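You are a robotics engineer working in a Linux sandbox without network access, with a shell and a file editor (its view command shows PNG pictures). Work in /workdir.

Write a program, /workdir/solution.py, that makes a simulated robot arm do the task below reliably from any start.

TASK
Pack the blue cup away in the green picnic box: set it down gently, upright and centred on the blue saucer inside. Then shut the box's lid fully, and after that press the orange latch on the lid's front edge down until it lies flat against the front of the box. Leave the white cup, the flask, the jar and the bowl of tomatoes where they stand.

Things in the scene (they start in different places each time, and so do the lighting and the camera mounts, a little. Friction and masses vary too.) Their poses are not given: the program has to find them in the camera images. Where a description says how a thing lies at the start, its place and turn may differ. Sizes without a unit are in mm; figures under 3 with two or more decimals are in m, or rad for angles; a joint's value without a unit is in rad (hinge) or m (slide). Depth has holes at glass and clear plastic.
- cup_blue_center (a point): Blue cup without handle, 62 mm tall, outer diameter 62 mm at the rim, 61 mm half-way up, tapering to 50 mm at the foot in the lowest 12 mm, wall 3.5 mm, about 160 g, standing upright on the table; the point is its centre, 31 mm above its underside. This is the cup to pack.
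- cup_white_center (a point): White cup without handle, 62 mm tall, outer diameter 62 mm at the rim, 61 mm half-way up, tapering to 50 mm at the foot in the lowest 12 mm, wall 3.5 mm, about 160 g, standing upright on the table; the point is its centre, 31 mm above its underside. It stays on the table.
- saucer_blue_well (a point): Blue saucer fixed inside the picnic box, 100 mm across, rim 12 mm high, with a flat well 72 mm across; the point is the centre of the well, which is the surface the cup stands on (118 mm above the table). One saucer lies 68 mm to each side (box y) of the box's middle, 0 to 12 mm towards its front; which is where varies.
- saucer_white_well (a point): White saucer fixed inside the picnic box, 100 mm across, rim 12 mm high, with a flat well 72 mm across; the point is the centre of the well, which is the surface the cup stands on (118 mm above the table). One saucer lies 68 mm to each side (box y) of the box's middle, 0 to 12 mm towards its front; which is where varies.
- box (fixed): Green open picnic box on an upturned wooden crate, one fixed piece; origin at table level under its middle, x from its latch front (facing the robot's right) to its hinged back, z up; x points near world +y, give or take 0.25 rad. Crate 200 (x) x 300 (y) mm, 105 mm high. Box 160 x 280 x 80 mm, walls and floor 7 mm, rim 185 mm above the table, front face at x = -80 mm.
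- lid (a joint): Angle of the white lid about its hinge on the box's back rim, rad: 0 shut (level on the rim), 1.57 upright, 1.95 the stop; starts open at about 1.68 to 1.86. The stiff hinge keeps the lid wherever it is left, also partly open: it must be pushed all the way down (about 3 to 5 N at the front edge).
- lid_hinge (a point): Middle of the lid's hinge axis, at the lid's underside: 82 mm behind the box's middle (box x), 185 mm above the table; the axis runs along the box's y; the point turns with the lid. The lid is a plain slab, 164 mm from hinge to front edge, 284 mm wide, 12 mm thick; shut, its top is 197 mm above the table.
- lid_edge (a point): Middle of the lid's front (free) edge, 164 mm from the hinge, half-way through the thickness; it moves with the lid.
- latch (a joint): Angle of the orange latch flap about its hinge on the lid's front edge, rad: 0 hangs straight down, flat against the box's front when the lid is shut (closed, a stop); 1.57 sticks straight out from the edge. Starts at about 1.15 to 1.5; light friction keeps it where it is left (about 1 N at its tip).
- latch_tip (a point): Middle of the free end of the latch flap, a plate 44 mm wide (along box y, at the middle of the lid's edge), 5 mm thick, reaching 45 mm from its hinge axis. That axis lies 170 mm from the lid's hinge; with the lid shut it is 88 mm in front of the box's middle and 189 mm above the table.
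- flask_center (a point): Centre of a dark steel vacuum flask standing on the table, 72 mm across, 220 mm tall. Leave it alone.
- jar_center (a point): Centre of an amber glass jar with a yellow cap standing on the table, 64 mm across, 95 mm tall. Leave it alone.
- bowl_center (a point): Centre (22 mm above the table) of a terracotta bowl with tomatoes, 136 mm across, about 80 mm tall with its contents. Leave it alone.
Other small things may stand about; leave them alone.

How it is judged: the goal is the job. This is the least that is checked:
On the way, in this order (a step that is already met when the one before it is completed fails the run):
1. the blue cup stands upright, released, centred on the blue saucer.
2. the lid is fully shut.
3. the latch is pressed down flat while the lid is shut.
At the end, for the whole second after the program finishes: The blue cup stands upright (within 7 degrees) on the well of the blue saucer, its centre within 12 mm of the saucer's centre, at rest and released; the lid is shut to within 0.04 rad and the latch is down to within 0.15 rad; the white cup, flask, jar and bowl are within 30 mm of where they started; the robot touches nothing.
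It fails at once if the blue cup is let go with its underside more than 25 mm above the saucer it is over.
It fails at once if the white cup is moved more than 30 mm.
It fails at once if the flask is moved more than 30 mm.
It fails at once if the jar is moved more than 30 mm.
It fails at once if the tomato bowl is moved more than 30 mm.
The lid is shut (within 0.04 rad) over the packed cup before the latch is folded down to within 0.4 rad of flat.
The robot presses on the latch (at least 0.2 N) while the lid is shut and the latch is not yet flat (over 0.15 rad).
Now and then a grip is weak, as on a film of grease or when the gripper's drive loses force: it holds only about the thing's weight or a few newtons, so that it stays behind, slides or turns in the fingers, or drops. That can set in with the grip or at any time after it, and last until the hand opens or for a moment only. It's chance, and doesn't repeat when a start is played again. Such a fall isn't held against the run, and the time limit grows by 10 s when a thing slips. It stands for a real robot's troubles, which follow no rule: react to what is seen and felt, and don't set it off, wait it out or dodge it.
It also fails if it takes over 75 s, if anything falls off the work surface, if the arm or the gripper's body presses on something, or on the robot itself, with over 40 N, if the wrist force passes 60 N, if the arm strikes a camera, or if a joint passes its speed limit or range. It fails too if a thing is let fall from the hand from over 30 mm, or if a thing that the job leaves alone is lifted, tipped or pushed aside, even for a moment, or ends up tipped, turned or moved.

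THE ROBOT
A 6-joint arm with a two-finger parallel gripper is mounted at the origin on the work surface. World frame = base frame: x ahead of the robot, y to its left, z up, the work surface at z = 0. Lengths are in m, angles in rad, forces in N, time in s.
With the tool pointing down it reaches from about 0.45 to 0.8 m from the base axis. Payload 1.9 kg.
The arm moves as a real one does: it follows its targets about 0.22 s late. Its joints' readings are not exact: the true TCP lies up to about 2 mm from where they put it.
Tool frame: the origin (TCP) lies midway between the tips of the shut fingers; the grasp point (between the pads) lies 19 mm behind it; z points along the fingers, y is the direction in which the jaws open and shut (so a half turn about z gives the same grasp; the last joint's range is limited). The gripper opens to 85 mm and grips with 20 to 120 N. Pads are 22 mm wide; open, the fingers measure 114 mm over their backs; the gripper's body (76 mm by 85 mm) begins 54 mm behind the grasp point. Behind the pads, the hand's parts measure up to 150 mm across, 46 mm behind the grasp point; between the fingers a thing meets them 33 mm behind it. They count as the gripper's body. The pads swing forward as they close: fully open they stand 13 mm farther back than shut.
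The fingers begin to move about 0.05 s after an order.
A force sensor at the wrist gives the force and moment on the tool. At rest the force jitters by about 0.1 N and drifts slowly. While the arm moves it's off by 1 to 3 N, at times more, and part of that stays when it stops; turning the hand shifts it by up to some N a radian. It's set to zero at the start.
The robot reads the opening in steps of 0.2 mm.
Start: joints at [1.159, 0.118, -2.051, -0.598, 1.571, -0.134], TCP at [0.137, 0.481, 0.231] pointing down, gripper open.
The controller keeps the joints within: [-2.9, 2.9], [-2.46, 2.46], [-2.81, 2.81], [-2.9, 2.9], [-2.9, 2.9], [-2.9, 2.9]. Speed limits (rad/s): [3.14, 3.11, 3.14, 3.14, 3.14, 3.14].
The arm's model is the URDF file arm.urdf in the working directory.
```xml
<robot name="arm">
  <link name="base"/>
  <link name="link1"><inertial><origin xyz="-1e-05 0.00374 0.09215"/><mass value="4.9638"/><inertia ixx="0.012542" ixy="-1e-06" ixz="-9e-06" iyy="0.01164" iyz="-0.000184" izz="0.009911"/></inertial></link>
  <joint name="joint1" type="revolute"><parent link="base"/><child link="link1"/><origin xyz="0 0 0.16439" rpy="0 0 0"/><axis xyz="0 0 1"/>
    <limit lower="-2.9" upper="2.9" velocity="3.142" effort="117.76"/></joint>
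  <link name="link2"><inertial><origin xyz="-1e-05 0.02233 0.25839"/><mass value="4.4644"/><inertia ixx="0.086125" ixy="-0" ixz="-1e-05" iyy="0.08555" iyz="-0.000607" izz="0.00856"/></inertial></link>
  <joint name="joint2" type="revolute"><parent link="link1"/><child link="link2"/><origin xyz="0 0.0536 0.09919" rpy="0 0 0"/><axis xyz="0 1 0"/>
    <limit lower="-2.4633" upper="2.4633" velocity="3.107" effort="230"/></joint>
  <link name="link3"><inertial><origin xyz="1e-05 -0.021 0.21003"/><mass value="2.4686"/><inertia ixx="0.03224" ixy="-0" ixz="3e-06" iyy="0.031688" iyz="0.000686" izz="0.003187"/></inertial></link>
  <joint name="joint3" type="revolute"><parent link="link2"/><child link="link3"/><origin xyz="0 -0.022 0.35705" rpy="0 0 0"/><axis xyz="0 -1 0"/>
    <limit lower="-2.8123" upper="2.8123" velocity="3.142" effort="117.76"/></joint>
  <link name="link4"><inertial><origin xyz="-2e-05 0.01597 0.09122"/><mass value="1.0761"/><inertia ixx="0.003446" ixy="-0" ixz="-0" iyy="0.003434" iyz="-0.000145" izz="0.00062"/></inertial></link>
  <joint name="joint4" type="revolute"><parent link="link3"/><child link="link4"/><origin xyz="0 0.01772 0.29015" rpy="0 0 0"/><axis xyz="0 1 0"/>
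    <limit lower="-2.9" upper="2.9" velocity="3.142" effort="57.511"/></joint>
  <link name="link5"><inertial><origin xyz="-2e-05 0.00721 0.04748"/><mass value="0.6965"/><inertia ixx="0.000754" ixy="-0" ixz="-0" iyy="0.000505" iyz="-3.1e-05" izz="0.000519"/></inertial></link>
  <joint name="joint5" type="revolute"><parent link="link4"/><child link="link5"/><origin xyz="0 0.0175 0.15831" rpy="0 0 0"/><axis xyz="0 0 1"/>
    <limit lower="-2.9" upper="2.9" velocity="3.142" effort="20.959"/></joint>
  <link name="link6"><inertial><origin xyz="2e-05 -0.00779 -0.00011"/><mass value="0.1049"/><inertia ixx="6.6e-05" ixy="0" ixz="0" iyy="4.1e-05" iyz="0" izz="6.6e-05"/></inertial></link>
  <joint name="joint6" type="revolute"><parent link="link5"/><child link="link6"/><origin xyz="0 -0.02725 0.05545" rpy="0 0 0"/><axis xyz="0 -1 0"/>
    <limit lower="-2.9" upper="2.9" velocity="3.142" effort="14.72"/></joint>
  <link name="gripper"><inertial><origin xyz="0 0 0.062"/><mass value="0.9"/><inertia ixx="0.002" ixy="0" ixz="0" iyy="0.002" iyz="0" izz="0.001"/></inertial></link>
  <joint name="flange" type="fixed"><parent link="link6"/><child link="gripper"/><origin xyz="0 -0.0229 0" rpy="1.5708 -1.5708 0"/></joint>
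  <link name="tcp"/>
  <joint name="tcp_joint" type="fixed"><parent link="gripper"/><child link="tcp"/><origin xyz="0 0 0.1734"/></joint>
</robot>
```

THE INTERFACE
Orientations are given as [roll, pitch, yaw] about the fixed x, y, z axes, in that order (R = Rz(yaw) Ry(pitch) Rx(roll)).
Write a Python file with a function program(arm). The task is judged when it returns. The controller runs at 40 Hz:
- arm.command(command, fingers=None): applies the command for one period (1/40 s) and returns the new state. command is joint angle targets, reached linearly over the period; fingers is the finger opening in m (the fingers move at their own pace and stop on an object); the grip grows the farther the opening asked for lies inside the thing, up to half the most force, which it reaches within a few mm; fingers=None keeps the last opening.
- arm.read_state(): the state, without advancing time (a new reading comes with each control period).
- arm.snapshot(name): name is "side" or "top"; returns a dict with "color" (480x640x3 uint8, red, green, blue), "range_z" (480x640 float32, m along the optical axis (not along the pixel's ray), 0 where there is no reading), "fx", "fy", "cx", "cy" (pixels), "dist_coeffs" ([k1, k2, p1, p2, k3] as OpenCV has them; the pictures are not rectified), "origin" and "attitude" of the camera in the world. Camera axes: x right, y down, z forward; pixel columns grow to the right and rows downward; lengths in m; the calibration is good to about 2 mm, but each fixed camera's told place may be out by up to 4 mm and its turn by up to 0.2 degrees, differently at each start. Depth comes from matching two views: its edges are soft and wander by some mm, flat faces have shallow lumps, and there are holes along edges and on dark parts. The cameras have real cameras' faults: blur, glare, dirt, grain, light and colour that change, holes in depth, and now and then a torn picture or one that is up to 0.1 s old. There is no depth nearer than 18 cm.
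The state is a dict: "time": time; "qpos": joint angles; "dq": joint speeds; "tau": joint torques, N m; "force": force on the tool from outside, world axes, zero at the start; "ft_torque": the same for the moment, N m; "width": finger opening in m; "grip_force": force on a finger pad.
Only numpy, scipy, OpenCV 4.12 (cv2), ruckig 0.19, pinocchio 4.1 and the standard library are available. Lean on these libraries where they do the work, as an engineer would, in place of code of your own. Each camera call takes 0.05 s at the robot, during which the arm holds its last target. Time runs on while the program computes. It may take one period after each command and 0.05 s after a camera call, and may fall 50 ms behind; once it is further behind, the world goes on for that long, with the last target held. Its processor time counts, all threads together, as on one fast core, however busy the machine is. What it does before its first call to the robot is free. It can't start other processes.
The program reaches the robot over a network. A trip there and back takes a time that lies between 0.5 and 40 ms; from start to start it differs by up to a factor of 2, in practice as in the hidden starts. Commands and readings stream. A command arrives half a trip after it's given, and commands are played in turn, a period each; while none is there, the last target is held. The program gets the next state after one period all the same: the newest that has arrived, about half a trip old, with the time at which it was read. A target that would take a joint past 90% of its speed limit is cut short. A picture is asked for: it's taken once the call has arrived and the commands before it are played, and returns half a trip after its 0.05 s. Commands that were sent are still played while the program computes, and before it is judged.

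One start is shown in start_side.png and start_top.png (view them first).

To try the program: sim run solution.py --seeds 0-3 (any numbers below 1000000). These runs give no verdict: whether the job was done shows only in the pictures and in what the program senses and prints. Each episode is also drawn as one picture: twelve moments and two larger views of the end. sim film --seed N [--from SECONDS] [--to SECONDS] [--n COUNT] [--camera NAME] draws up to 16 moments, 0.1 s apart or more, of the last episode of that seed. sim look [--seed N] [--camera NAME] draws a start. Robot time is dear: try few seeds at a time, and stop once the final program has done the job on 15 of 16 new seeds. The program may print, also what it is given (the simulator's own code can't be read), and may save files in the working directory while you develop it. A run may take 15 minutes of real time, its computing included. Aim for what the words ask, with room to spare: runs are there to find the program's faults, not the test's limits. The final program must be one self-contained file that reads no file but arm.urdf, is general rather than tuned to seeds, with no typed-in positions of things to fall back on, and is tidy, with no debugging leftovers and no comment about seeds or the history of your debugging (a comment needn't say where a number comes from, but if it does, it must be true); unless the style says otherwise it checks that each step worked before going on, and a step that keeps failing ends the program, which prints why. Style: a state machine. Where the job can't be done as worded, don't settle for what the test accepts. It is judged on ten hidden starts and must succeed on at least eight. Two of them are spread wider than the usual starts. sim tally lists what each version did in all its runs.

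View /workdir/start_side.png

View /workdir/start_top.png

```bash
cd /workdir; ls -la; sim --help; cat arm.urdf | head -50; nproc; python3 --version
```

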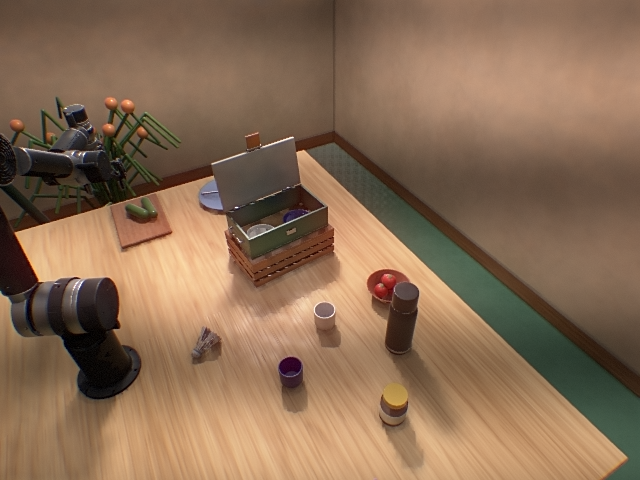

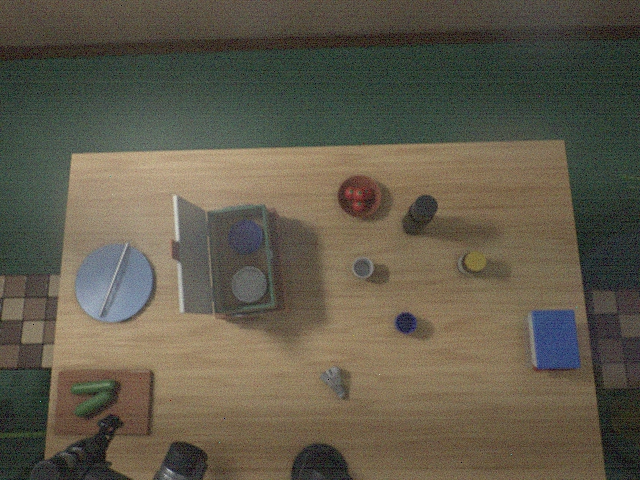

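```text
total 1040
drwxr-xr-x  3 agent agent   4096 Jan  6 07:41 .
drwxr-xr-x 23 root  root    4096 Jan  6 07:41 ..
-rw-r--r--  1 agent agent   3038 Jan  1  1970 arm.urdf
drwxr-xr-x  2 agent agent   4096 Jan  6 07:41 pics
-rw-r--r--  1 agent agent 392127 Jan  1  1970 start_side.png
-rw-r--r--  1 agent agent 653188 Jan  1  1970 start_top.png
usage: sim [-h] {run,look,film,tally} ...

positional arguments:
  {run,look,film,tally}

options:
  -h, --help            show this help message and exit
<robot name="arm">
  <link name="base"/>
  <link name="link1"><inertial><origin xyz="-1e-05 0.00374 0.09215"/><mass value="4.9638"/><inertia ixx="0.012542" ixy="-1e-06" ixz="-9e-06" iyy="0.01164" iyz="-0.000184" izz="0.009911"/></inertial></link>
  <joint name="joint1" type="revolute"><parent link="base"/><child link="link1"/><origin xyz="0 0 0.16439" rpy="0 0 0"/><axis xyz="0 0 1"/>
    <limit lower="-2.9" upper="2.9" velocity="3.142" effort="117.76"/></joint>
  <link name="link2"><inertial><origin xyz="-1e-05 0.02233 0.25839"/><mass value="4.4644"/><inertia ixx="0.086125" ixy="-0" ixz="-1e-05" iyy="0.08555" iyz="-0.000607" izz="0.00856"/></inertial></link>
  <joint name="joint2" type="revolute"><parent link="link1"/><child link="link2"/><origin xyz="0 0.0536 0.09919" rpy="0 0 0"/><axis xyz="0 1 0"/>
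    <limit lower="-2.4633" upper="2.4633" velocity="3.107" effort="230"/></joint>
  <link name="link3"><inertial><origin xyz="1e-05 -0.021 0.21003"/><mass value="2.4686"/><inertia ixx="0.03224" ixy="-0" ixz="3e-06" iyy="0.031688" iyz="0.000686" izz="0.003187"/></inertial></link>
  <joint name="joint3" type="revolute"><parent link="link2"/><child link="link3"/><origin xyz="0 -0.022 0.35705" rpy="0 0 0"/><axis xyz="0 -1 0"/>
    <limit lower="-2.8123" upper="2.8123" velocity="3.142" effort="117.76"/></joint>
  <link name="link4"><inertial><origin xyz="-2e-05 0.01597 0.09122"/><mass value="1.0761"/><inertia ixx="0.003446" ixy="-0" ixz="-0" iyy="0.003434" iyz="-0.000145" izz="0.00062"/></inertial></link>
  <joint name="joint4" type="revolute"><parent link="link3"/><child link="link4"/><origin xyz="0 0.01772 0.29015" rpy="0 0 0"/><axis xyz="0 1 0"/>
    <limit lower="-2.9" upper="2.9" velocity="3.142" effort="57.511"/></joint>
  <link name="link5"><inertial><origin xyz="-2e-05 0.00721 0.04748"/><mass value="0.6965"/><inertia ixx="0.000754" ixy="-0" ixz="-0" iyy="0.000505" iyz="-3.1e-05" izz="0.000519"/></inertial></link>
  <joint name="joint5" type="revolute"><parent link="link4"/><child link="link5"/><origin xyz="0 0.0175 0.15831" rpy="0 0 0"/><axis xyz="0 0 1"/>
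    <limit lower="-2.9" upper="2.9" velocity="3.142" effort="20.959"/></joint>
  <link name="link6"><inertial><origin xyz="2e-05 -0.00779 -0.00011"/><mass value="0.1049"/><inertia ixx="6.6e-05" ixy="0" ixz="0" iyy="4.1e-05" iyz="0" izz="6.6e-05"/></inertial></link>
  <joint name="joint6" type="revolute"><parent link="link5"/><child link="link6"/><origin xyz="0 -0.02725 0.05545" rpy="0 0 0"/><axis xyz="0 -1 0"/>
    <limit lower="-2.9" upper="2.9" velocity="3.142" effort="14.72"/></joint>
  <link name="gripper"><inertial><origin xyz="0 0 0.062"/><mass value="0.9"/><inertia ixx="0.002" ixy="0" ixz="0" iyy="0.002" iyz="0" izz="0.001"/></inertial></link>
  <joint name="flange" type="fixed"><parent link="link6"/><child link="gripper"/><origin xyz="0 -0.0229 0" rpy="1.5708 -1.5708 0"/></joint>
  <link name="tcp"/>
  <joint name="tcp_joint" type="fixed"><parent link="gripper"/><child link="tcp"/><origin xyz="0 0 0.1734"/></joint>
</robot>4
Python 3.13.15
```

```bash
cd /workdir; for c in run look film tally; do sim $c --help; done; ls pics; python3 -c "import matplotlib; print(matplotlib.__version__)"; python3 -m pip list 2>/dev/null
```

```text
usage: sim run [-h] [--seeds SEEDS] [--film] program

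positional arguments:
  program

options:
  -h, --help     show this help message and exit
  --seeds SEEDS
  --film
usage: sim look [-h] [--seed SEED] [--camera CAMERA]

options:
  -h, --help       show this help message and exit
  --seed SEED
  --camera CAMERA
usage: sim film [-h] [--seed SEED] [--from START] [--to STOP] [--n N]
                [--camera CAMERA]

options:
  -h, --help       show this help message and exit
  --seed SEED
  --from START
  --to STOP
  --n N
  --camera CAMERA
usage: sim tally [-h] [program]

positional arguments:
  program

options:
  -h, --help  show this help message and exit
Traceback (most recent call last):
  File "<string>", line 1, in <module>
    import matplotlib; print(matplotlib.__version__)
    ^^^^^^^^^^^^^^^^^
ModuleNotFoundError: No module named 'matplotlib'
```

```bash
cd /workdir; mkdir -p data dev; cat > dev/grab.py <<'E'
import pickle, time, os
def program(arm):
    s=arm.read_state()
    out={'state':s}
    for n in ('top','side'):
        out[n]=[arm.snapshot(n) for _ in range(5)]
    k=len(os.listdir('data'))
    pickle.dump(out,open(f'data/s{k}_{os.getpid()}.pkl','wb'))
    print(k,s, {a:b for a,b in out['top'][0].items() if a not in('color','range_z')},{a:b for a,b in out['side'][0].items() if a not in('color','range_z')})
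E
time sim run dev/grab.py --seeds 0-7; ls data pics
```

```text
seed 0: ran (1.84 s)
  peaks (forces smoothed over 0.04 s; joint_speed as a share of its limit): {'wrist_N': 0.01, 'joint_speed': 0.0}
  printed:
    0 {'time': 0.0, 'qpos': array([ 1.15897356,  0.1181922 , -2.05133017, -0.59755087,  1.57079934,
           -0.13406828]), 'dq': array([ 0.00093826, -0.00044867, -0.00173158, -0.00101529, -0.00171349,
           -0.00024485]), 'tau': array([ 2.26995148e-03, -2.53475426e+01,  1.83430057e+01, -4.39249293e+00,
            1.68734189e-03,  2.06571752e-03]), 'force': array([0., 0., 0.]), 'ft_torque': array([-6.54617779e-05, -9.21068128e-04,  5.57163690e-04]), 'grip_force': 0.0, 'width': 0.085314} {'fx': 463.7066666666666, 'fy': 463.8733333333333, 'cx': 321.42, 'cy': 239.59333333333333, 'dist_coeffs': array([ 8.700e-03, -5.664e-02, -3.500e-04,  8.000e-05,  3.764e-02]), 'origin': array([ 0.36265065, -0.04651999,  1.40476576]), 'attitude': array([-2.92610517e+00,  2.12097949e-03, -1.59363552e+00])} {'fx': 432.1133333333333, 'fy': 431.56666666666666, 'cx': 324.15333333333336, 'cy': 239.78666666666666, 'dist_coeffs': array([-0.0562 ,  0.06441,  0.0006 ,  0.00081, -0.02084]), 'origin': array([ 0.20037876, -0.83443425,  0.98495049]), 'attitude': array([-2.27102302, -0.0077812 , -0.48642384])}
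seed 1: ran (1.84 s)
  peaks (forces smoothed over 0.04 s; joint_speed as a share of its limit): {'wrist_N': 0.01, 'joint_speed': 0.0}
  printed:
    3 {'time': 0.0, 'qpos': array([ 1.15900535,  0.11822133, -2.0513745 , -0.59758251,  1.57080832,
           -0.1339842 ]), 'dq': array([-0.00024774,  0.00038738, -0.00147863, -0.00037288,  0.00158678,
            0.00125161]), 'tau': array([ 3.38036716e-03, -2.53542573e+01,  1.83455400e+01, -4.39173248e+00,
            7.34577306e-03,  4.78593224e-03]), 'force': array([0., 0., 0.]), 'ft_torque': array([0.0106757 , 0.00711673, 0.00402272]), 'grip_force': 0.0, 'width': 0.085314} {'fx': 463.7066666666666, 'fy': 463.8733333333333, 'cx': 321.42, 'cy': 239.59333333333333, 'dist_coeffs': array([ 8.700e-03, -5.664e-02, -3.500e-04,  8.000e-05,  3.764e-02]), 'origin': array([ 0.34761818, -0.03670241,  1.42741314]), 'attitude': array([-2.91896548,  0.00840872, -1.60957792])} {'fx': 432.1133333333333, 'fy': 431.56666666666666, 'cx': 324.15333333333336, 'cy': 239.78666666666666, 'dist_coeffs': array([-0.0562 ,  0.06441,  0.0006 ,  0.00081, -0.02084]), 'origin': array([ 0.19988966, -0.81989744,  0.99912848]), 'attitude': array([-2.28259968,  0.02041554, -0.50860025])}
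seed 2: ran (1.85 s)
  peaks (forces smoothed over 0.04 s; joint_speed as a share of its limit): {'wrist_N': 0.01, 'joint_speed': 0.0}
  printed:
    1 {'time': 0.0, 'qpos': array([ 1.15904813,  0.11822241, -2.05135406, -0.59755383,  1.57077374,
           -0.1339587 ]), 'dq': array([-0.00046161, -0.00068342,  0.00107655,  0.00031729,  0.00075576,
           -0.00150594]), 'tau': array([ 2.28834668e-03, -2.53587709e+01,  1.83428056e+01, -4.39259501e+00,
            2.15197500e-03, -3.67104233e-03]), 'force': array([0., 0., 0.]), 'ft_torque': array([-0.00016388,  0.00155095,  0.00116956]), 'grip_force': 0.0, 'width': 0.085314} {'fx': 463.7066666666666, 'fy': 463.8733333333333, 'cx': 321.42, 'cy': 239.59333333333333, 'dist_coeffs': array([ 8.700e-03, -5.664e-02, -3.500e-04,  8.000e-05,  3.764e-02]), 'origin': array([ 0.35729429, -0.01879064,  1.43048805]), 'attitude': array([-2.92247532, -0.00301938, -1.66731711])} {'fx': 432.1133333333333, 'fy': 431.56666666666666, 'cx': 324.15333333333336, 'cy': 239.78666666666666, 'dist_coeffs': array([-0.0562 ,  0.06441,  0.0006 ,  0.00081, -0.02084]), 'origin': array([ 0.1956098 , -0.81719829,  1.02053139]), 'attitude': array([-2.30086214, -0.00953834, -0.5099615 ])}
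seed 3: ran (1.82 s)
  peaks (forces smoothed over 0.04 s; joint_speed as a share of its limit): {'wrist_N': 0.01, 'joint_speed': 0.0}
  printed:
    2 {'time': 0.0, 'qpos': array([ 1.1590173 ,  0.11821669, -2.05138581, -0.59755744,  1.5708511 ,
           -0.13400095]), 'dq': array([-0.00074405,  0.00094196,  0.00017361,  0.00065869, -0.00062225,
           -0.00110318]), 'tau': array([-1.99740598e-03, -2.53663544e+01,  1.83416520e+01, -4.38685023e+00,
            4.56832049e-03, -7.16837143e-04]), 'force': array([0., 0., 0.]), 'ft_torque': array([-0.00840439,  0.00131636,  0.00640688]), 'grip_force': 0.0, 'width': 0.085314} {'fx': 463.7066666666666, 'fy': 463.8733333333333, 'cx': 321.42, 'cy': 239.59333333333333, 'dist_coeffs': array([ 8.700e-03, -5.664e-02, -3.500e-04,  8.000e-05,  3.764e-02]), 'origin': array([ 0.37055673, -0.0357134 ,  1.4318203 ]), 'attitude': array([-2.95185172,  0.00642707, -1.54784994])} {'fx': 432.1133333333333, 'fy': 431.56666666666666, 'cx': 324.15333333333336, 'cy': 239.78666666666666, 'dist_coeffs': array([-0.0562 ,  0.06441,  0.0006 ,  0.00081, -0.02084]), 'origin': array([ 0.17996985, -0.81249714,  0.98470267]), 'attitude': array([-2.27482175, -0.00938767, -0.50487835])}
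seed 4: ran (1.83 s)
  peaks (forces smoothed over 0.04 s; joint_speed as a share of its limit): {'wrist_N': 0.01, 'joint_speed': 0.0}
  printed:
    5 {'time': 0.0, 'qpos': array([ 1.15901284,  0.11822266, -2.05136304, -0.59753195,  1.57081495,
           -0.13400312]), 'dq': array([-0.00010681,  0.00049117, -0.0005019 , -0.00106705, -0.00107502,
            0.00016312]), 'tau': array([ 1.39533667e-03, -2.53627440e+01,  1.83416290e+01, -4.39056438e+00,
           -2.42742144e-03, -2.78461195e-03]), 'force': array([0., 0., 0.]), 'ft_torque': array([ 0.00149087, -0.00278843,  0.01304848]), 'grip_force': 0.0, 'width': 0.085314} {'fx': 463.7066666666666, 'fy': 463.8733333333333, 'cx': 321.42, 'cy': 239.59333333333333, 'dist_coeffs': array([ 8.700e-03, -5.664e-02, -3.500e-04,  8.000e-05,  3.764e-02]), 'origin': array([ 0.34826411, -0.04951494,  1.43167614]), 'attitude': array([-2.91766711, -0.00421883, -1.48693683])} {'fx': 432.1133333333333, 'fy': 431.56666666666666, 'cx': 324.15333333333336, 'cy': 239.78666666666666, 'dist_coeffs': array([-0.0562 ,  0.06441,  0.0006 ,  0.00081, -0.02084]), 'origin': array([ 0.21561528, -0.84635196,  1.01361547]), 'attitude': array([-2.29049329e+00, -9.96781997e-04, -4.45338816e-01])}
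seed 5: ran (1.83 s)
  peaks (forces smoothed over 0.04 s; joint_speed as a share of its limit): {'wrist_N': 0.01, 'joint_speed': 0.0}
  printed:
    7 {'time': 0.0, 'qpos': array([ 1.1590197 ,  0.11818896, -2.0513713 , -0.59760592,  1.57082099,
           -0.13404306]), 'dq': array([ 0.00054667,  0.00189508, -0.00085021, -0.00183225,  0.00024514,
           -0.00027181]), 'tau': array([ 1.90183553e-03, -2.53721289e+01,  1.83365002e+01, -4.38820427e+00,
           -3.80175808e-03,  2.40143092e-03]), 'force': array([0., 0., 0.]), 'ft_torque': array([-0.01255774, -0.00441669, -0.00107135]), 'grip_force': 0.0, 'width': 0.085314} {'fx': 463.7066666666666, 'fy': 463.8733333333333, 'cx': 321.42, 'cy': 239.59333333333333, 'dist_coeffs': array([ 8.700e-03, -5.664e-02, -3.500e-04,  8.000e-05,  3.764e-02]), 'origin': array([ 0.356533  , -0.02420657,  1.41876137]), 'attitude': array([-2.92949457,  0.00300745, -1.67065166])} {'fx': 432.1133333333333, 'fy': 431.56666666666666, 'cx': 324.15333333333336, 'cy': 239.78666666666666, 'dist_coeffs': array([-0.0562 ,  0.06441,  0.0006 ,  0.00081, -0.02084]), 'origin': array([ 0.18401511, -0.82301239,  1.00346379]), 'attitude': array([-2.26849204,  0.02022402, -0.5184157 ])}
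seed 6: ran (1.83 s)
  peaks (forces smoothed over 0.04 s; joint_speed as a share of its limit): {'wrist_N': 0.01, 'joint_speed': 0.0}
  printed:
    4 {'time': 0.0, 'qpos': array([ 1.1589707 ,  0.11818374, -2.05137245, -0.59757108,  1.57076317,
           -0.13396419]), 'dq': array([-0.00084651,  0.00156371,  0.00011227, -0.00120247, -0.00083289,
            0.00029107]), 'tau': array([-1.96940159e-04, -2.53632844e+01,  1.83424668e+01, -4.38576576e+00,
            7.05255623e-03,  2.30720044e-03]), 'force': array([0., 0., 0.]), 'ft_torque': array([ 0.00155322, -0.00840384,  0.00579475]), 'grip_force': 0.0, 'width': 0.085314} {'fx': 463.7066666666666, 'fy': 463.8733333333333, 'cx': 321.42, 'cy': 239.59333333333333, 'dist_coeffs': array([ 8.700e-03, -5.664e-02, -3.500e-04,  8.000e-05,  3.764e-02]), 'origin': array([ 0.38458399, -0.05070362,  1.41973962]), 'attitude': array([-2.94220519e+00, -2.82372830e-03, -1.55901879e+00])} {'fx': 432.1133333333333, 'fy': 431.56666666666666, 'cx': 324.15333333333336, 'cy': 239.78666666666666, 'dist_coeffs': array([-0.0562 ,  0.06441,  0.0006 ,  0.00081, -0.02084]), 'origin': array([ 0.20135148, -0.83574907,  0.9966368 ]), 'attitude': array([-2.26924154, -0.02373836, -0.45770067])}
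seed 7: ran (1.83 s)
  peaks (forces smoothed over 0.04 s; joint_speed as a share of its limit): {'wrist_N': 0.01, 'joint_speed': 0.0}
  printed:
    6 {'time': 0.0, 'qpos': array([ 1.15898235,  0.11822375, -2.05137922, -0.59761812,  1.57081521,
           -0.13403277]), 'dq': array([-6.03267111e-04,  1.49831060e-04,  7.65397027e-05, -1.47049354e-04,
            1.13866403e-03, -1.23621677e-03]), 'tau': array([ 1.26237525e-03, -2.53575112e+01,  1.83383164e+01, -4.38088239e+00,
           -1.77161527e-03, -7.10364582e-03]), 'force': array([0., 0., 0.]), 'ft_torque': array([ 0.00990329, -0.00345187, -0.00914375]), 'grip_force': 0.0, 'width': 0.085314} {'fx': 463.7066666666666, 'fy': 463.8733333333333, 'cx': 321.42, 'cy': 239.59333333333333, 'dist_coeffs': array([ 8.700e-03, -5.664e-02, -3.500e-04,  8.000e-05,  3.764e-02]), 'origin': array([ 0.34491728, -0.0450725 ,  1.41091156]), 'attitude': array([-2.91522793, -0.00705945, -1.46852113])} {'fx': 432.1133333333333, 'fy': 431.56666666666666, 'cx': 324.15333333333336, 'cy': 239.78666666666666, 'dist_coeffs': array([-0.0562 ,  0.06441,  0.0006 ,  0.00081, -0.02084]), 'origin': array([ 0.18242746, -0.83980773,  1.0041659 ]), 'attitude': array([-2.28143964,  0.02211589, -0.49665273])}
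8 run
data:
s0_941.pkl
s1_942.pkl
s2_945.pkl
s3_943.pkl
s4_3012.pkl
s5_3006.pkl
s6_3015.pkl
s7_3009.pkl

pics:

real	0m16.830s
user	0m0.016s
sys	0m0.008s
```

```bash
cd /workdir; cd data; mv s0_* d0.pkl; mv s3_* d1.pkl; mv s1_* d2.pkl; mv s2_* d3.pkl; mv s5_* d4.pkl; mv s7_* d5.pkl; mv s4_* d6.pkl; mv s6_* d7.pkl; cd ..
cat > dev/v.py <<'E'
import pickle,cv2,numpy as np
D=[pickle.load(open(f'data/d{i}.pkl','rb')) for i in range(8)]
for n in('top','side'):
    ims=[np.median([s['color'] for s in d[n]],0).astype(np.uint8)[...,::-1] for d in D]
    cv2.imwrite(f'dev/{n}.png',np.vstack([np.hstack(ims[i:i+2]) for i in range(0,8,2)]))
E
python3 dev/v.py
```

View /workdir/dev/top.png

View /workdir/dev/side.png

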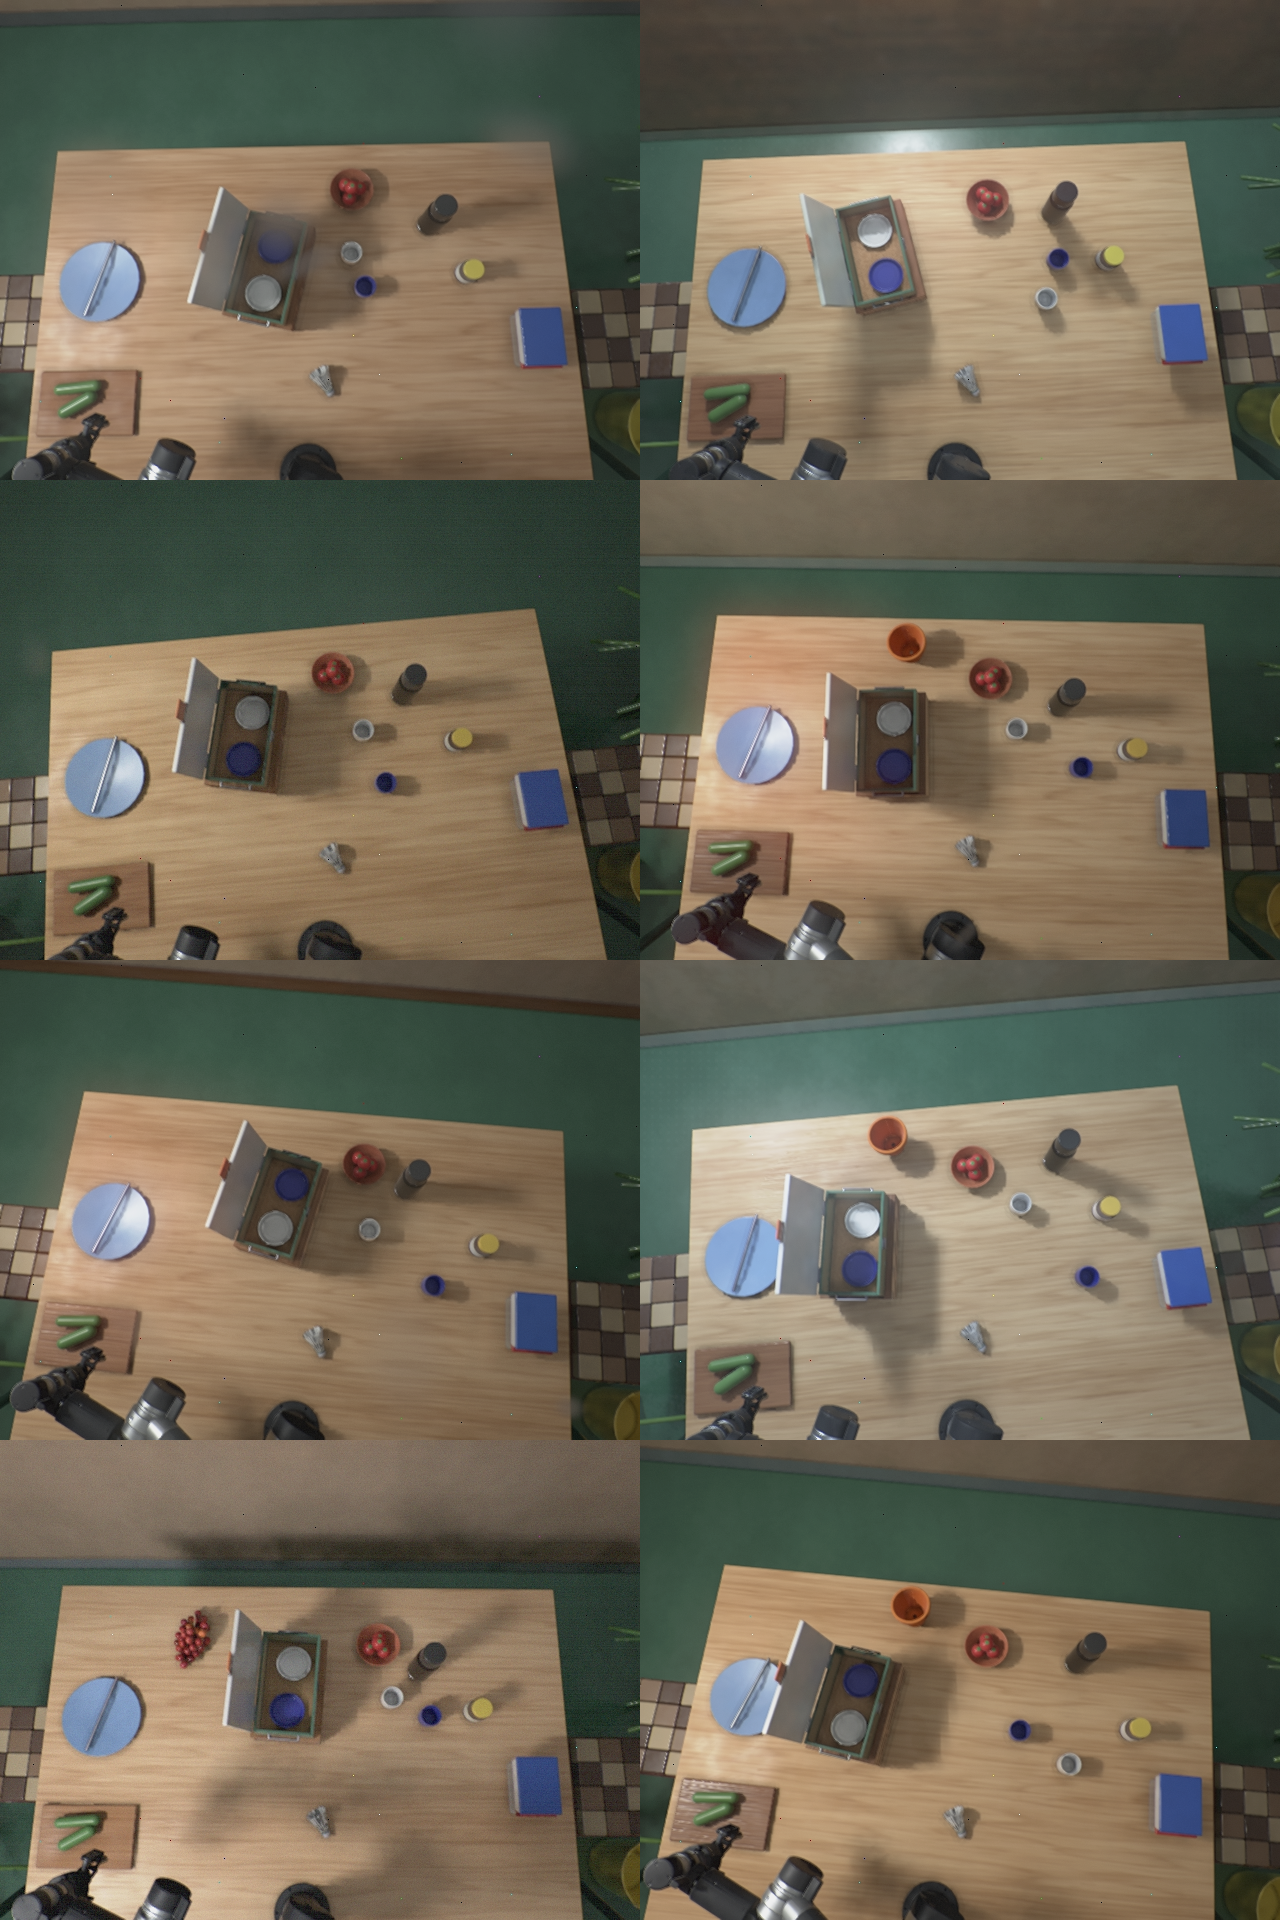

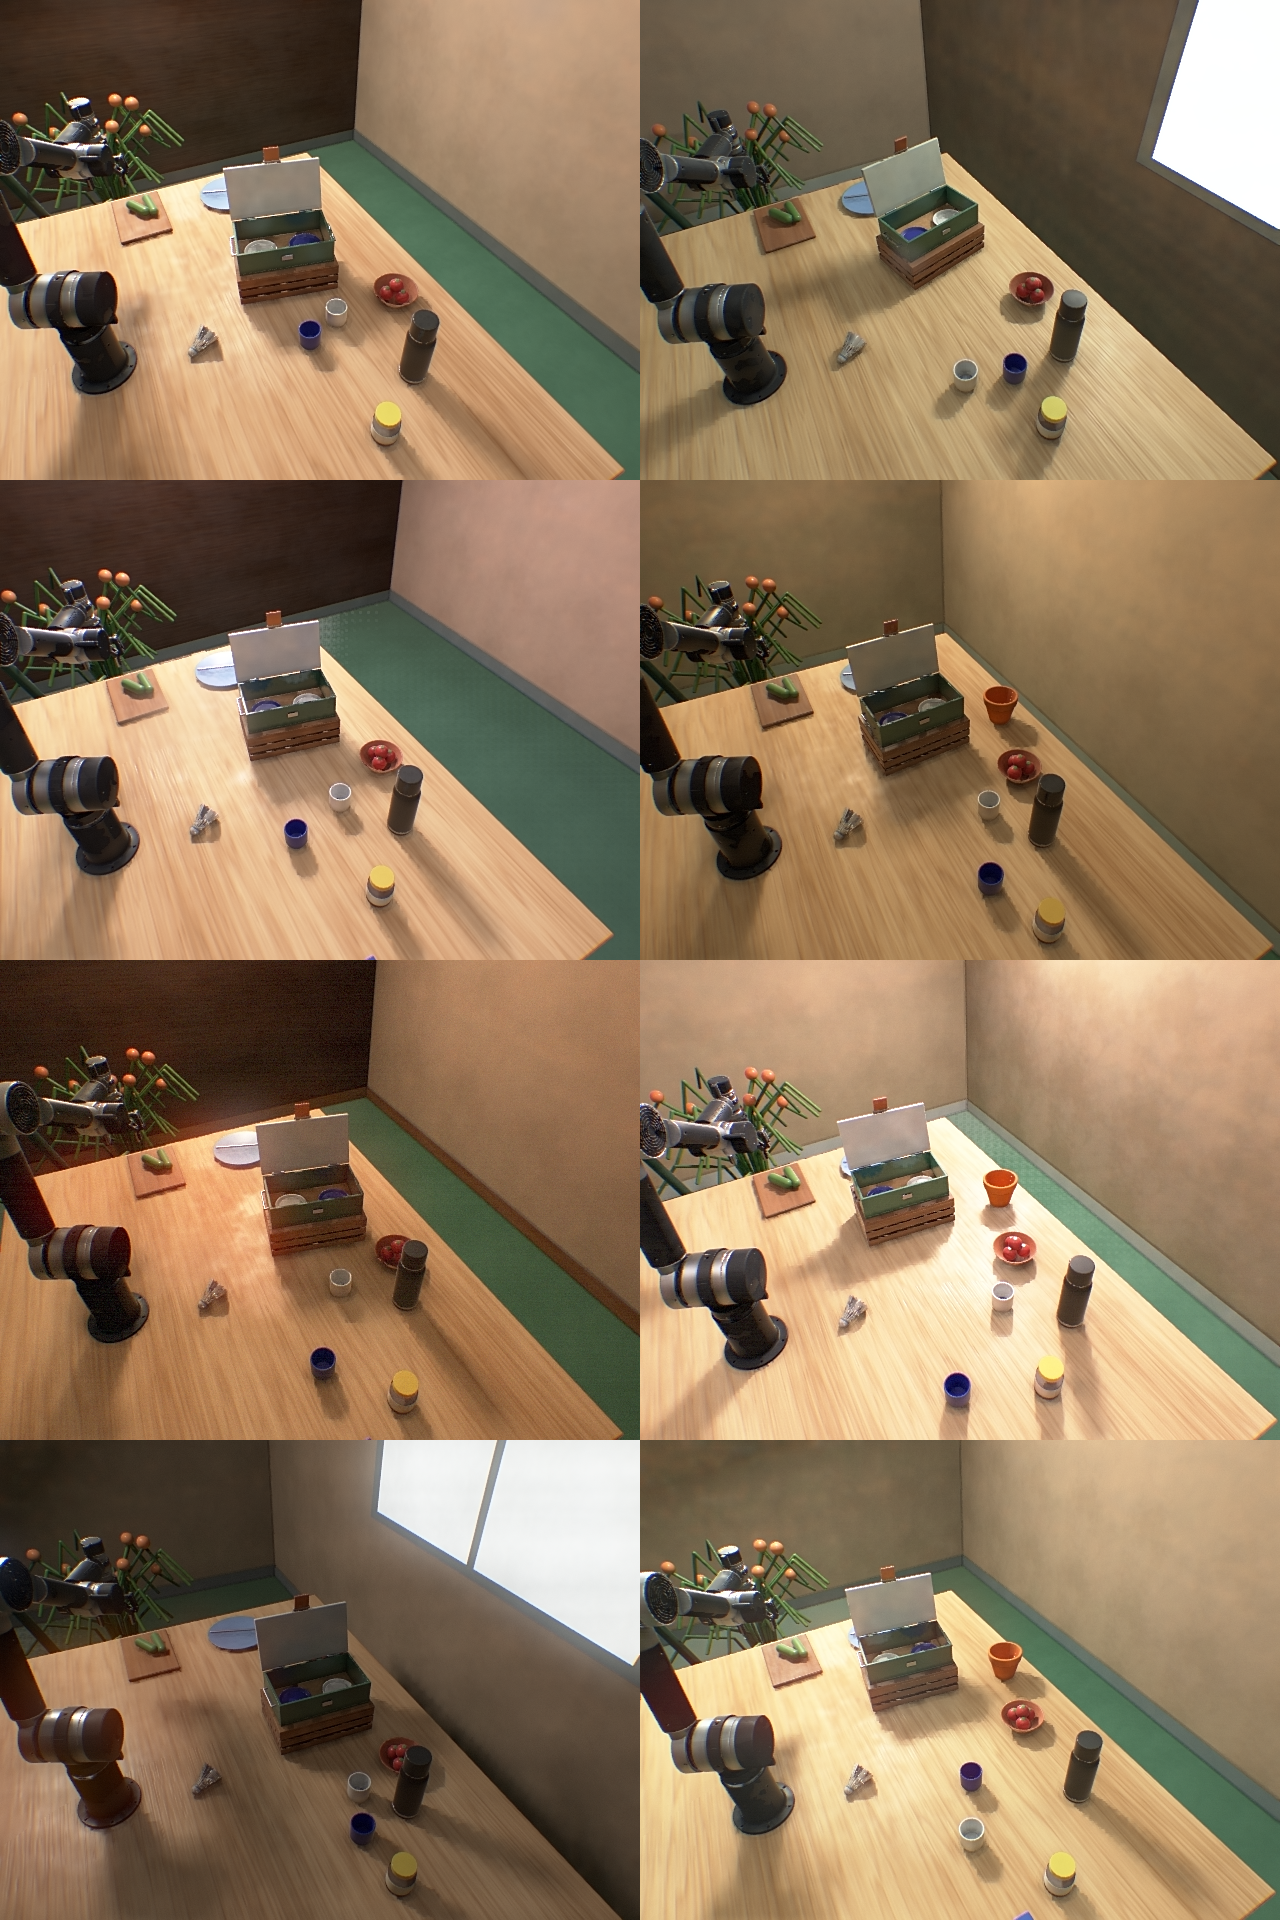

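```bash
cd /workdir; cat > dev/v2.py <<'E'
import pickle,cv2,numpy as np
from scipy.spatial.transform import Rotation as Ro
import warnings; warnings.simplefilter('ignore')
D=[pickle.load(open(f'data/d{i}.pkl','rb')) for i in range(8)]
def cloud(S):
    s=S[0];K=np.array([[s['fx'],0,s['cx']],[0,s['fy'],s['cy']],[0,0,1]])
    u,v=np.meshgrid(np.arange(640.),np.arange(480.))
    r=cv2.undistortPoints(np.stack([u,v],-1).reshape(-1,1,2),K,s['dist_coeffs']).reshape(480,640,2)
    r=np.dstack([r,np.ones((480,640))])@Ro.from_euler('xyz',s['attitude']).as_matrix().T
    z=np.array([x['range_z'] for x in S]);z[z==0]=np.nan;z=np.nanmedian(z,0)
    return s['origin']+r*z[...,None],np.median([x['color'] for x in S],0).astype(np.uint8)
if __name__=='__main__':
  rows=[]
  for i in (0,3):
   for n,sl in(('top',np.s_[130:370,150:500]),('side',np.s_[130:370,150:500])):
    P,C=cloud(D[i][n]);h=P[...,2]
    im=cv2.applyColorMap(np.clip((np.nan_to_num(h)+.02)/.27*255,0,255).astype(np.uint8),cv2.COLORMAP_TURBO);im[np.isnan(h)]=0
    rows.append(cv2.resize(np.hstack([C[sl][...,::-1],im[sl]]),None,fx=2,fy=2,interpolation=cv2.INTER_NEAREST))
  cv2.imwrite('dev/a.png',np.vstack(rows))
  for d in D:
   for n in('top','side'):
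    P,C=cloud(d[n]);P=P.reshape(-1,3);m=(abs(P[:,2])<.025)&(P[:,0]>.2)&(P[:,0]<.85)&(abs(P[:,1])<.5)
    A=np.c_[P[m,0]-.55,P[m,1],np.ones(m.sum())];c=np.linalg.lstsq(A,P[m,2])[0];print(n,c.round(4),np.std(A@c-P[m,2]).round(4),end=' | ')
   print()
E
python3 dev/v2.py
cat > dev/k.py <<'E'
import pinocchio as pin,numpy as np
m=pin.buildModelFromUrdf('arm.urdf');d=m.createData()
q=np.array([1.159, 0.118, -2.051, -0.598, 1.571, -0.134])
pin.framesForwardKinematics(m,d,q)
for i in range(1,7):print(i,d.oMi[i].translation.round(3))
print(d.oMf[m.getFrameId('tcp')])
E
python3 dev/k.py
```

View /workdir/dev/a.png

```text
top [0.0012 0.0014 0.0042] 0.0039 | side [ 0.0013  0.004  -0.0023] 0.005 | 
top [0.0017 0.0029 0.0024] 0.0042 | side [0.002  0.0004 0.0007] 0.0043 | 
top [ 0.005  -0.0003  0.0026] 0.004 | side [0.0062 0.0025 0.004 ] 0.0038 | 
top [ 0.0028 -0.0021  0.0017] 0.0043 | side [ 0.0041 -0.0007 -0.0006] 0.0046 | 
top [-0.0005 -0.0005  0.0037] 0.0039 | side [ 0.0028  0.0034 -0.0017] 0.0047 | 
top [ 0.0037  0.0002 -0.0068] 0.0059 | side [0.0006 0.0026 0.0006] 0.0045 | 
top [ 0.0047 -0.0041 -0.0014] 0.0047 | side [0.0061 0.0007 0.0041] 0.0037 | 
top [0.0011 0.0002 0.0047] 0.0038 | side [ 0.002   0.0014 -0.0056] 0.0054 | 
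1 [0.    0.    0.164]
2 [-0.049  0.021  0.264]
3 [-0.012  0.051  0.618]
4 [0.068 0.278 0.455]
5 [0.115 0.43  0.455]
6 [0.137 0.481 0.427]
  R =
    0.274241     0.961661 -0.000271701
    0.961661    -0.274241 -0.000104118
-0.000174638 -0.000232731           -1
  p = 0.137056 0.480854 0.231153
```

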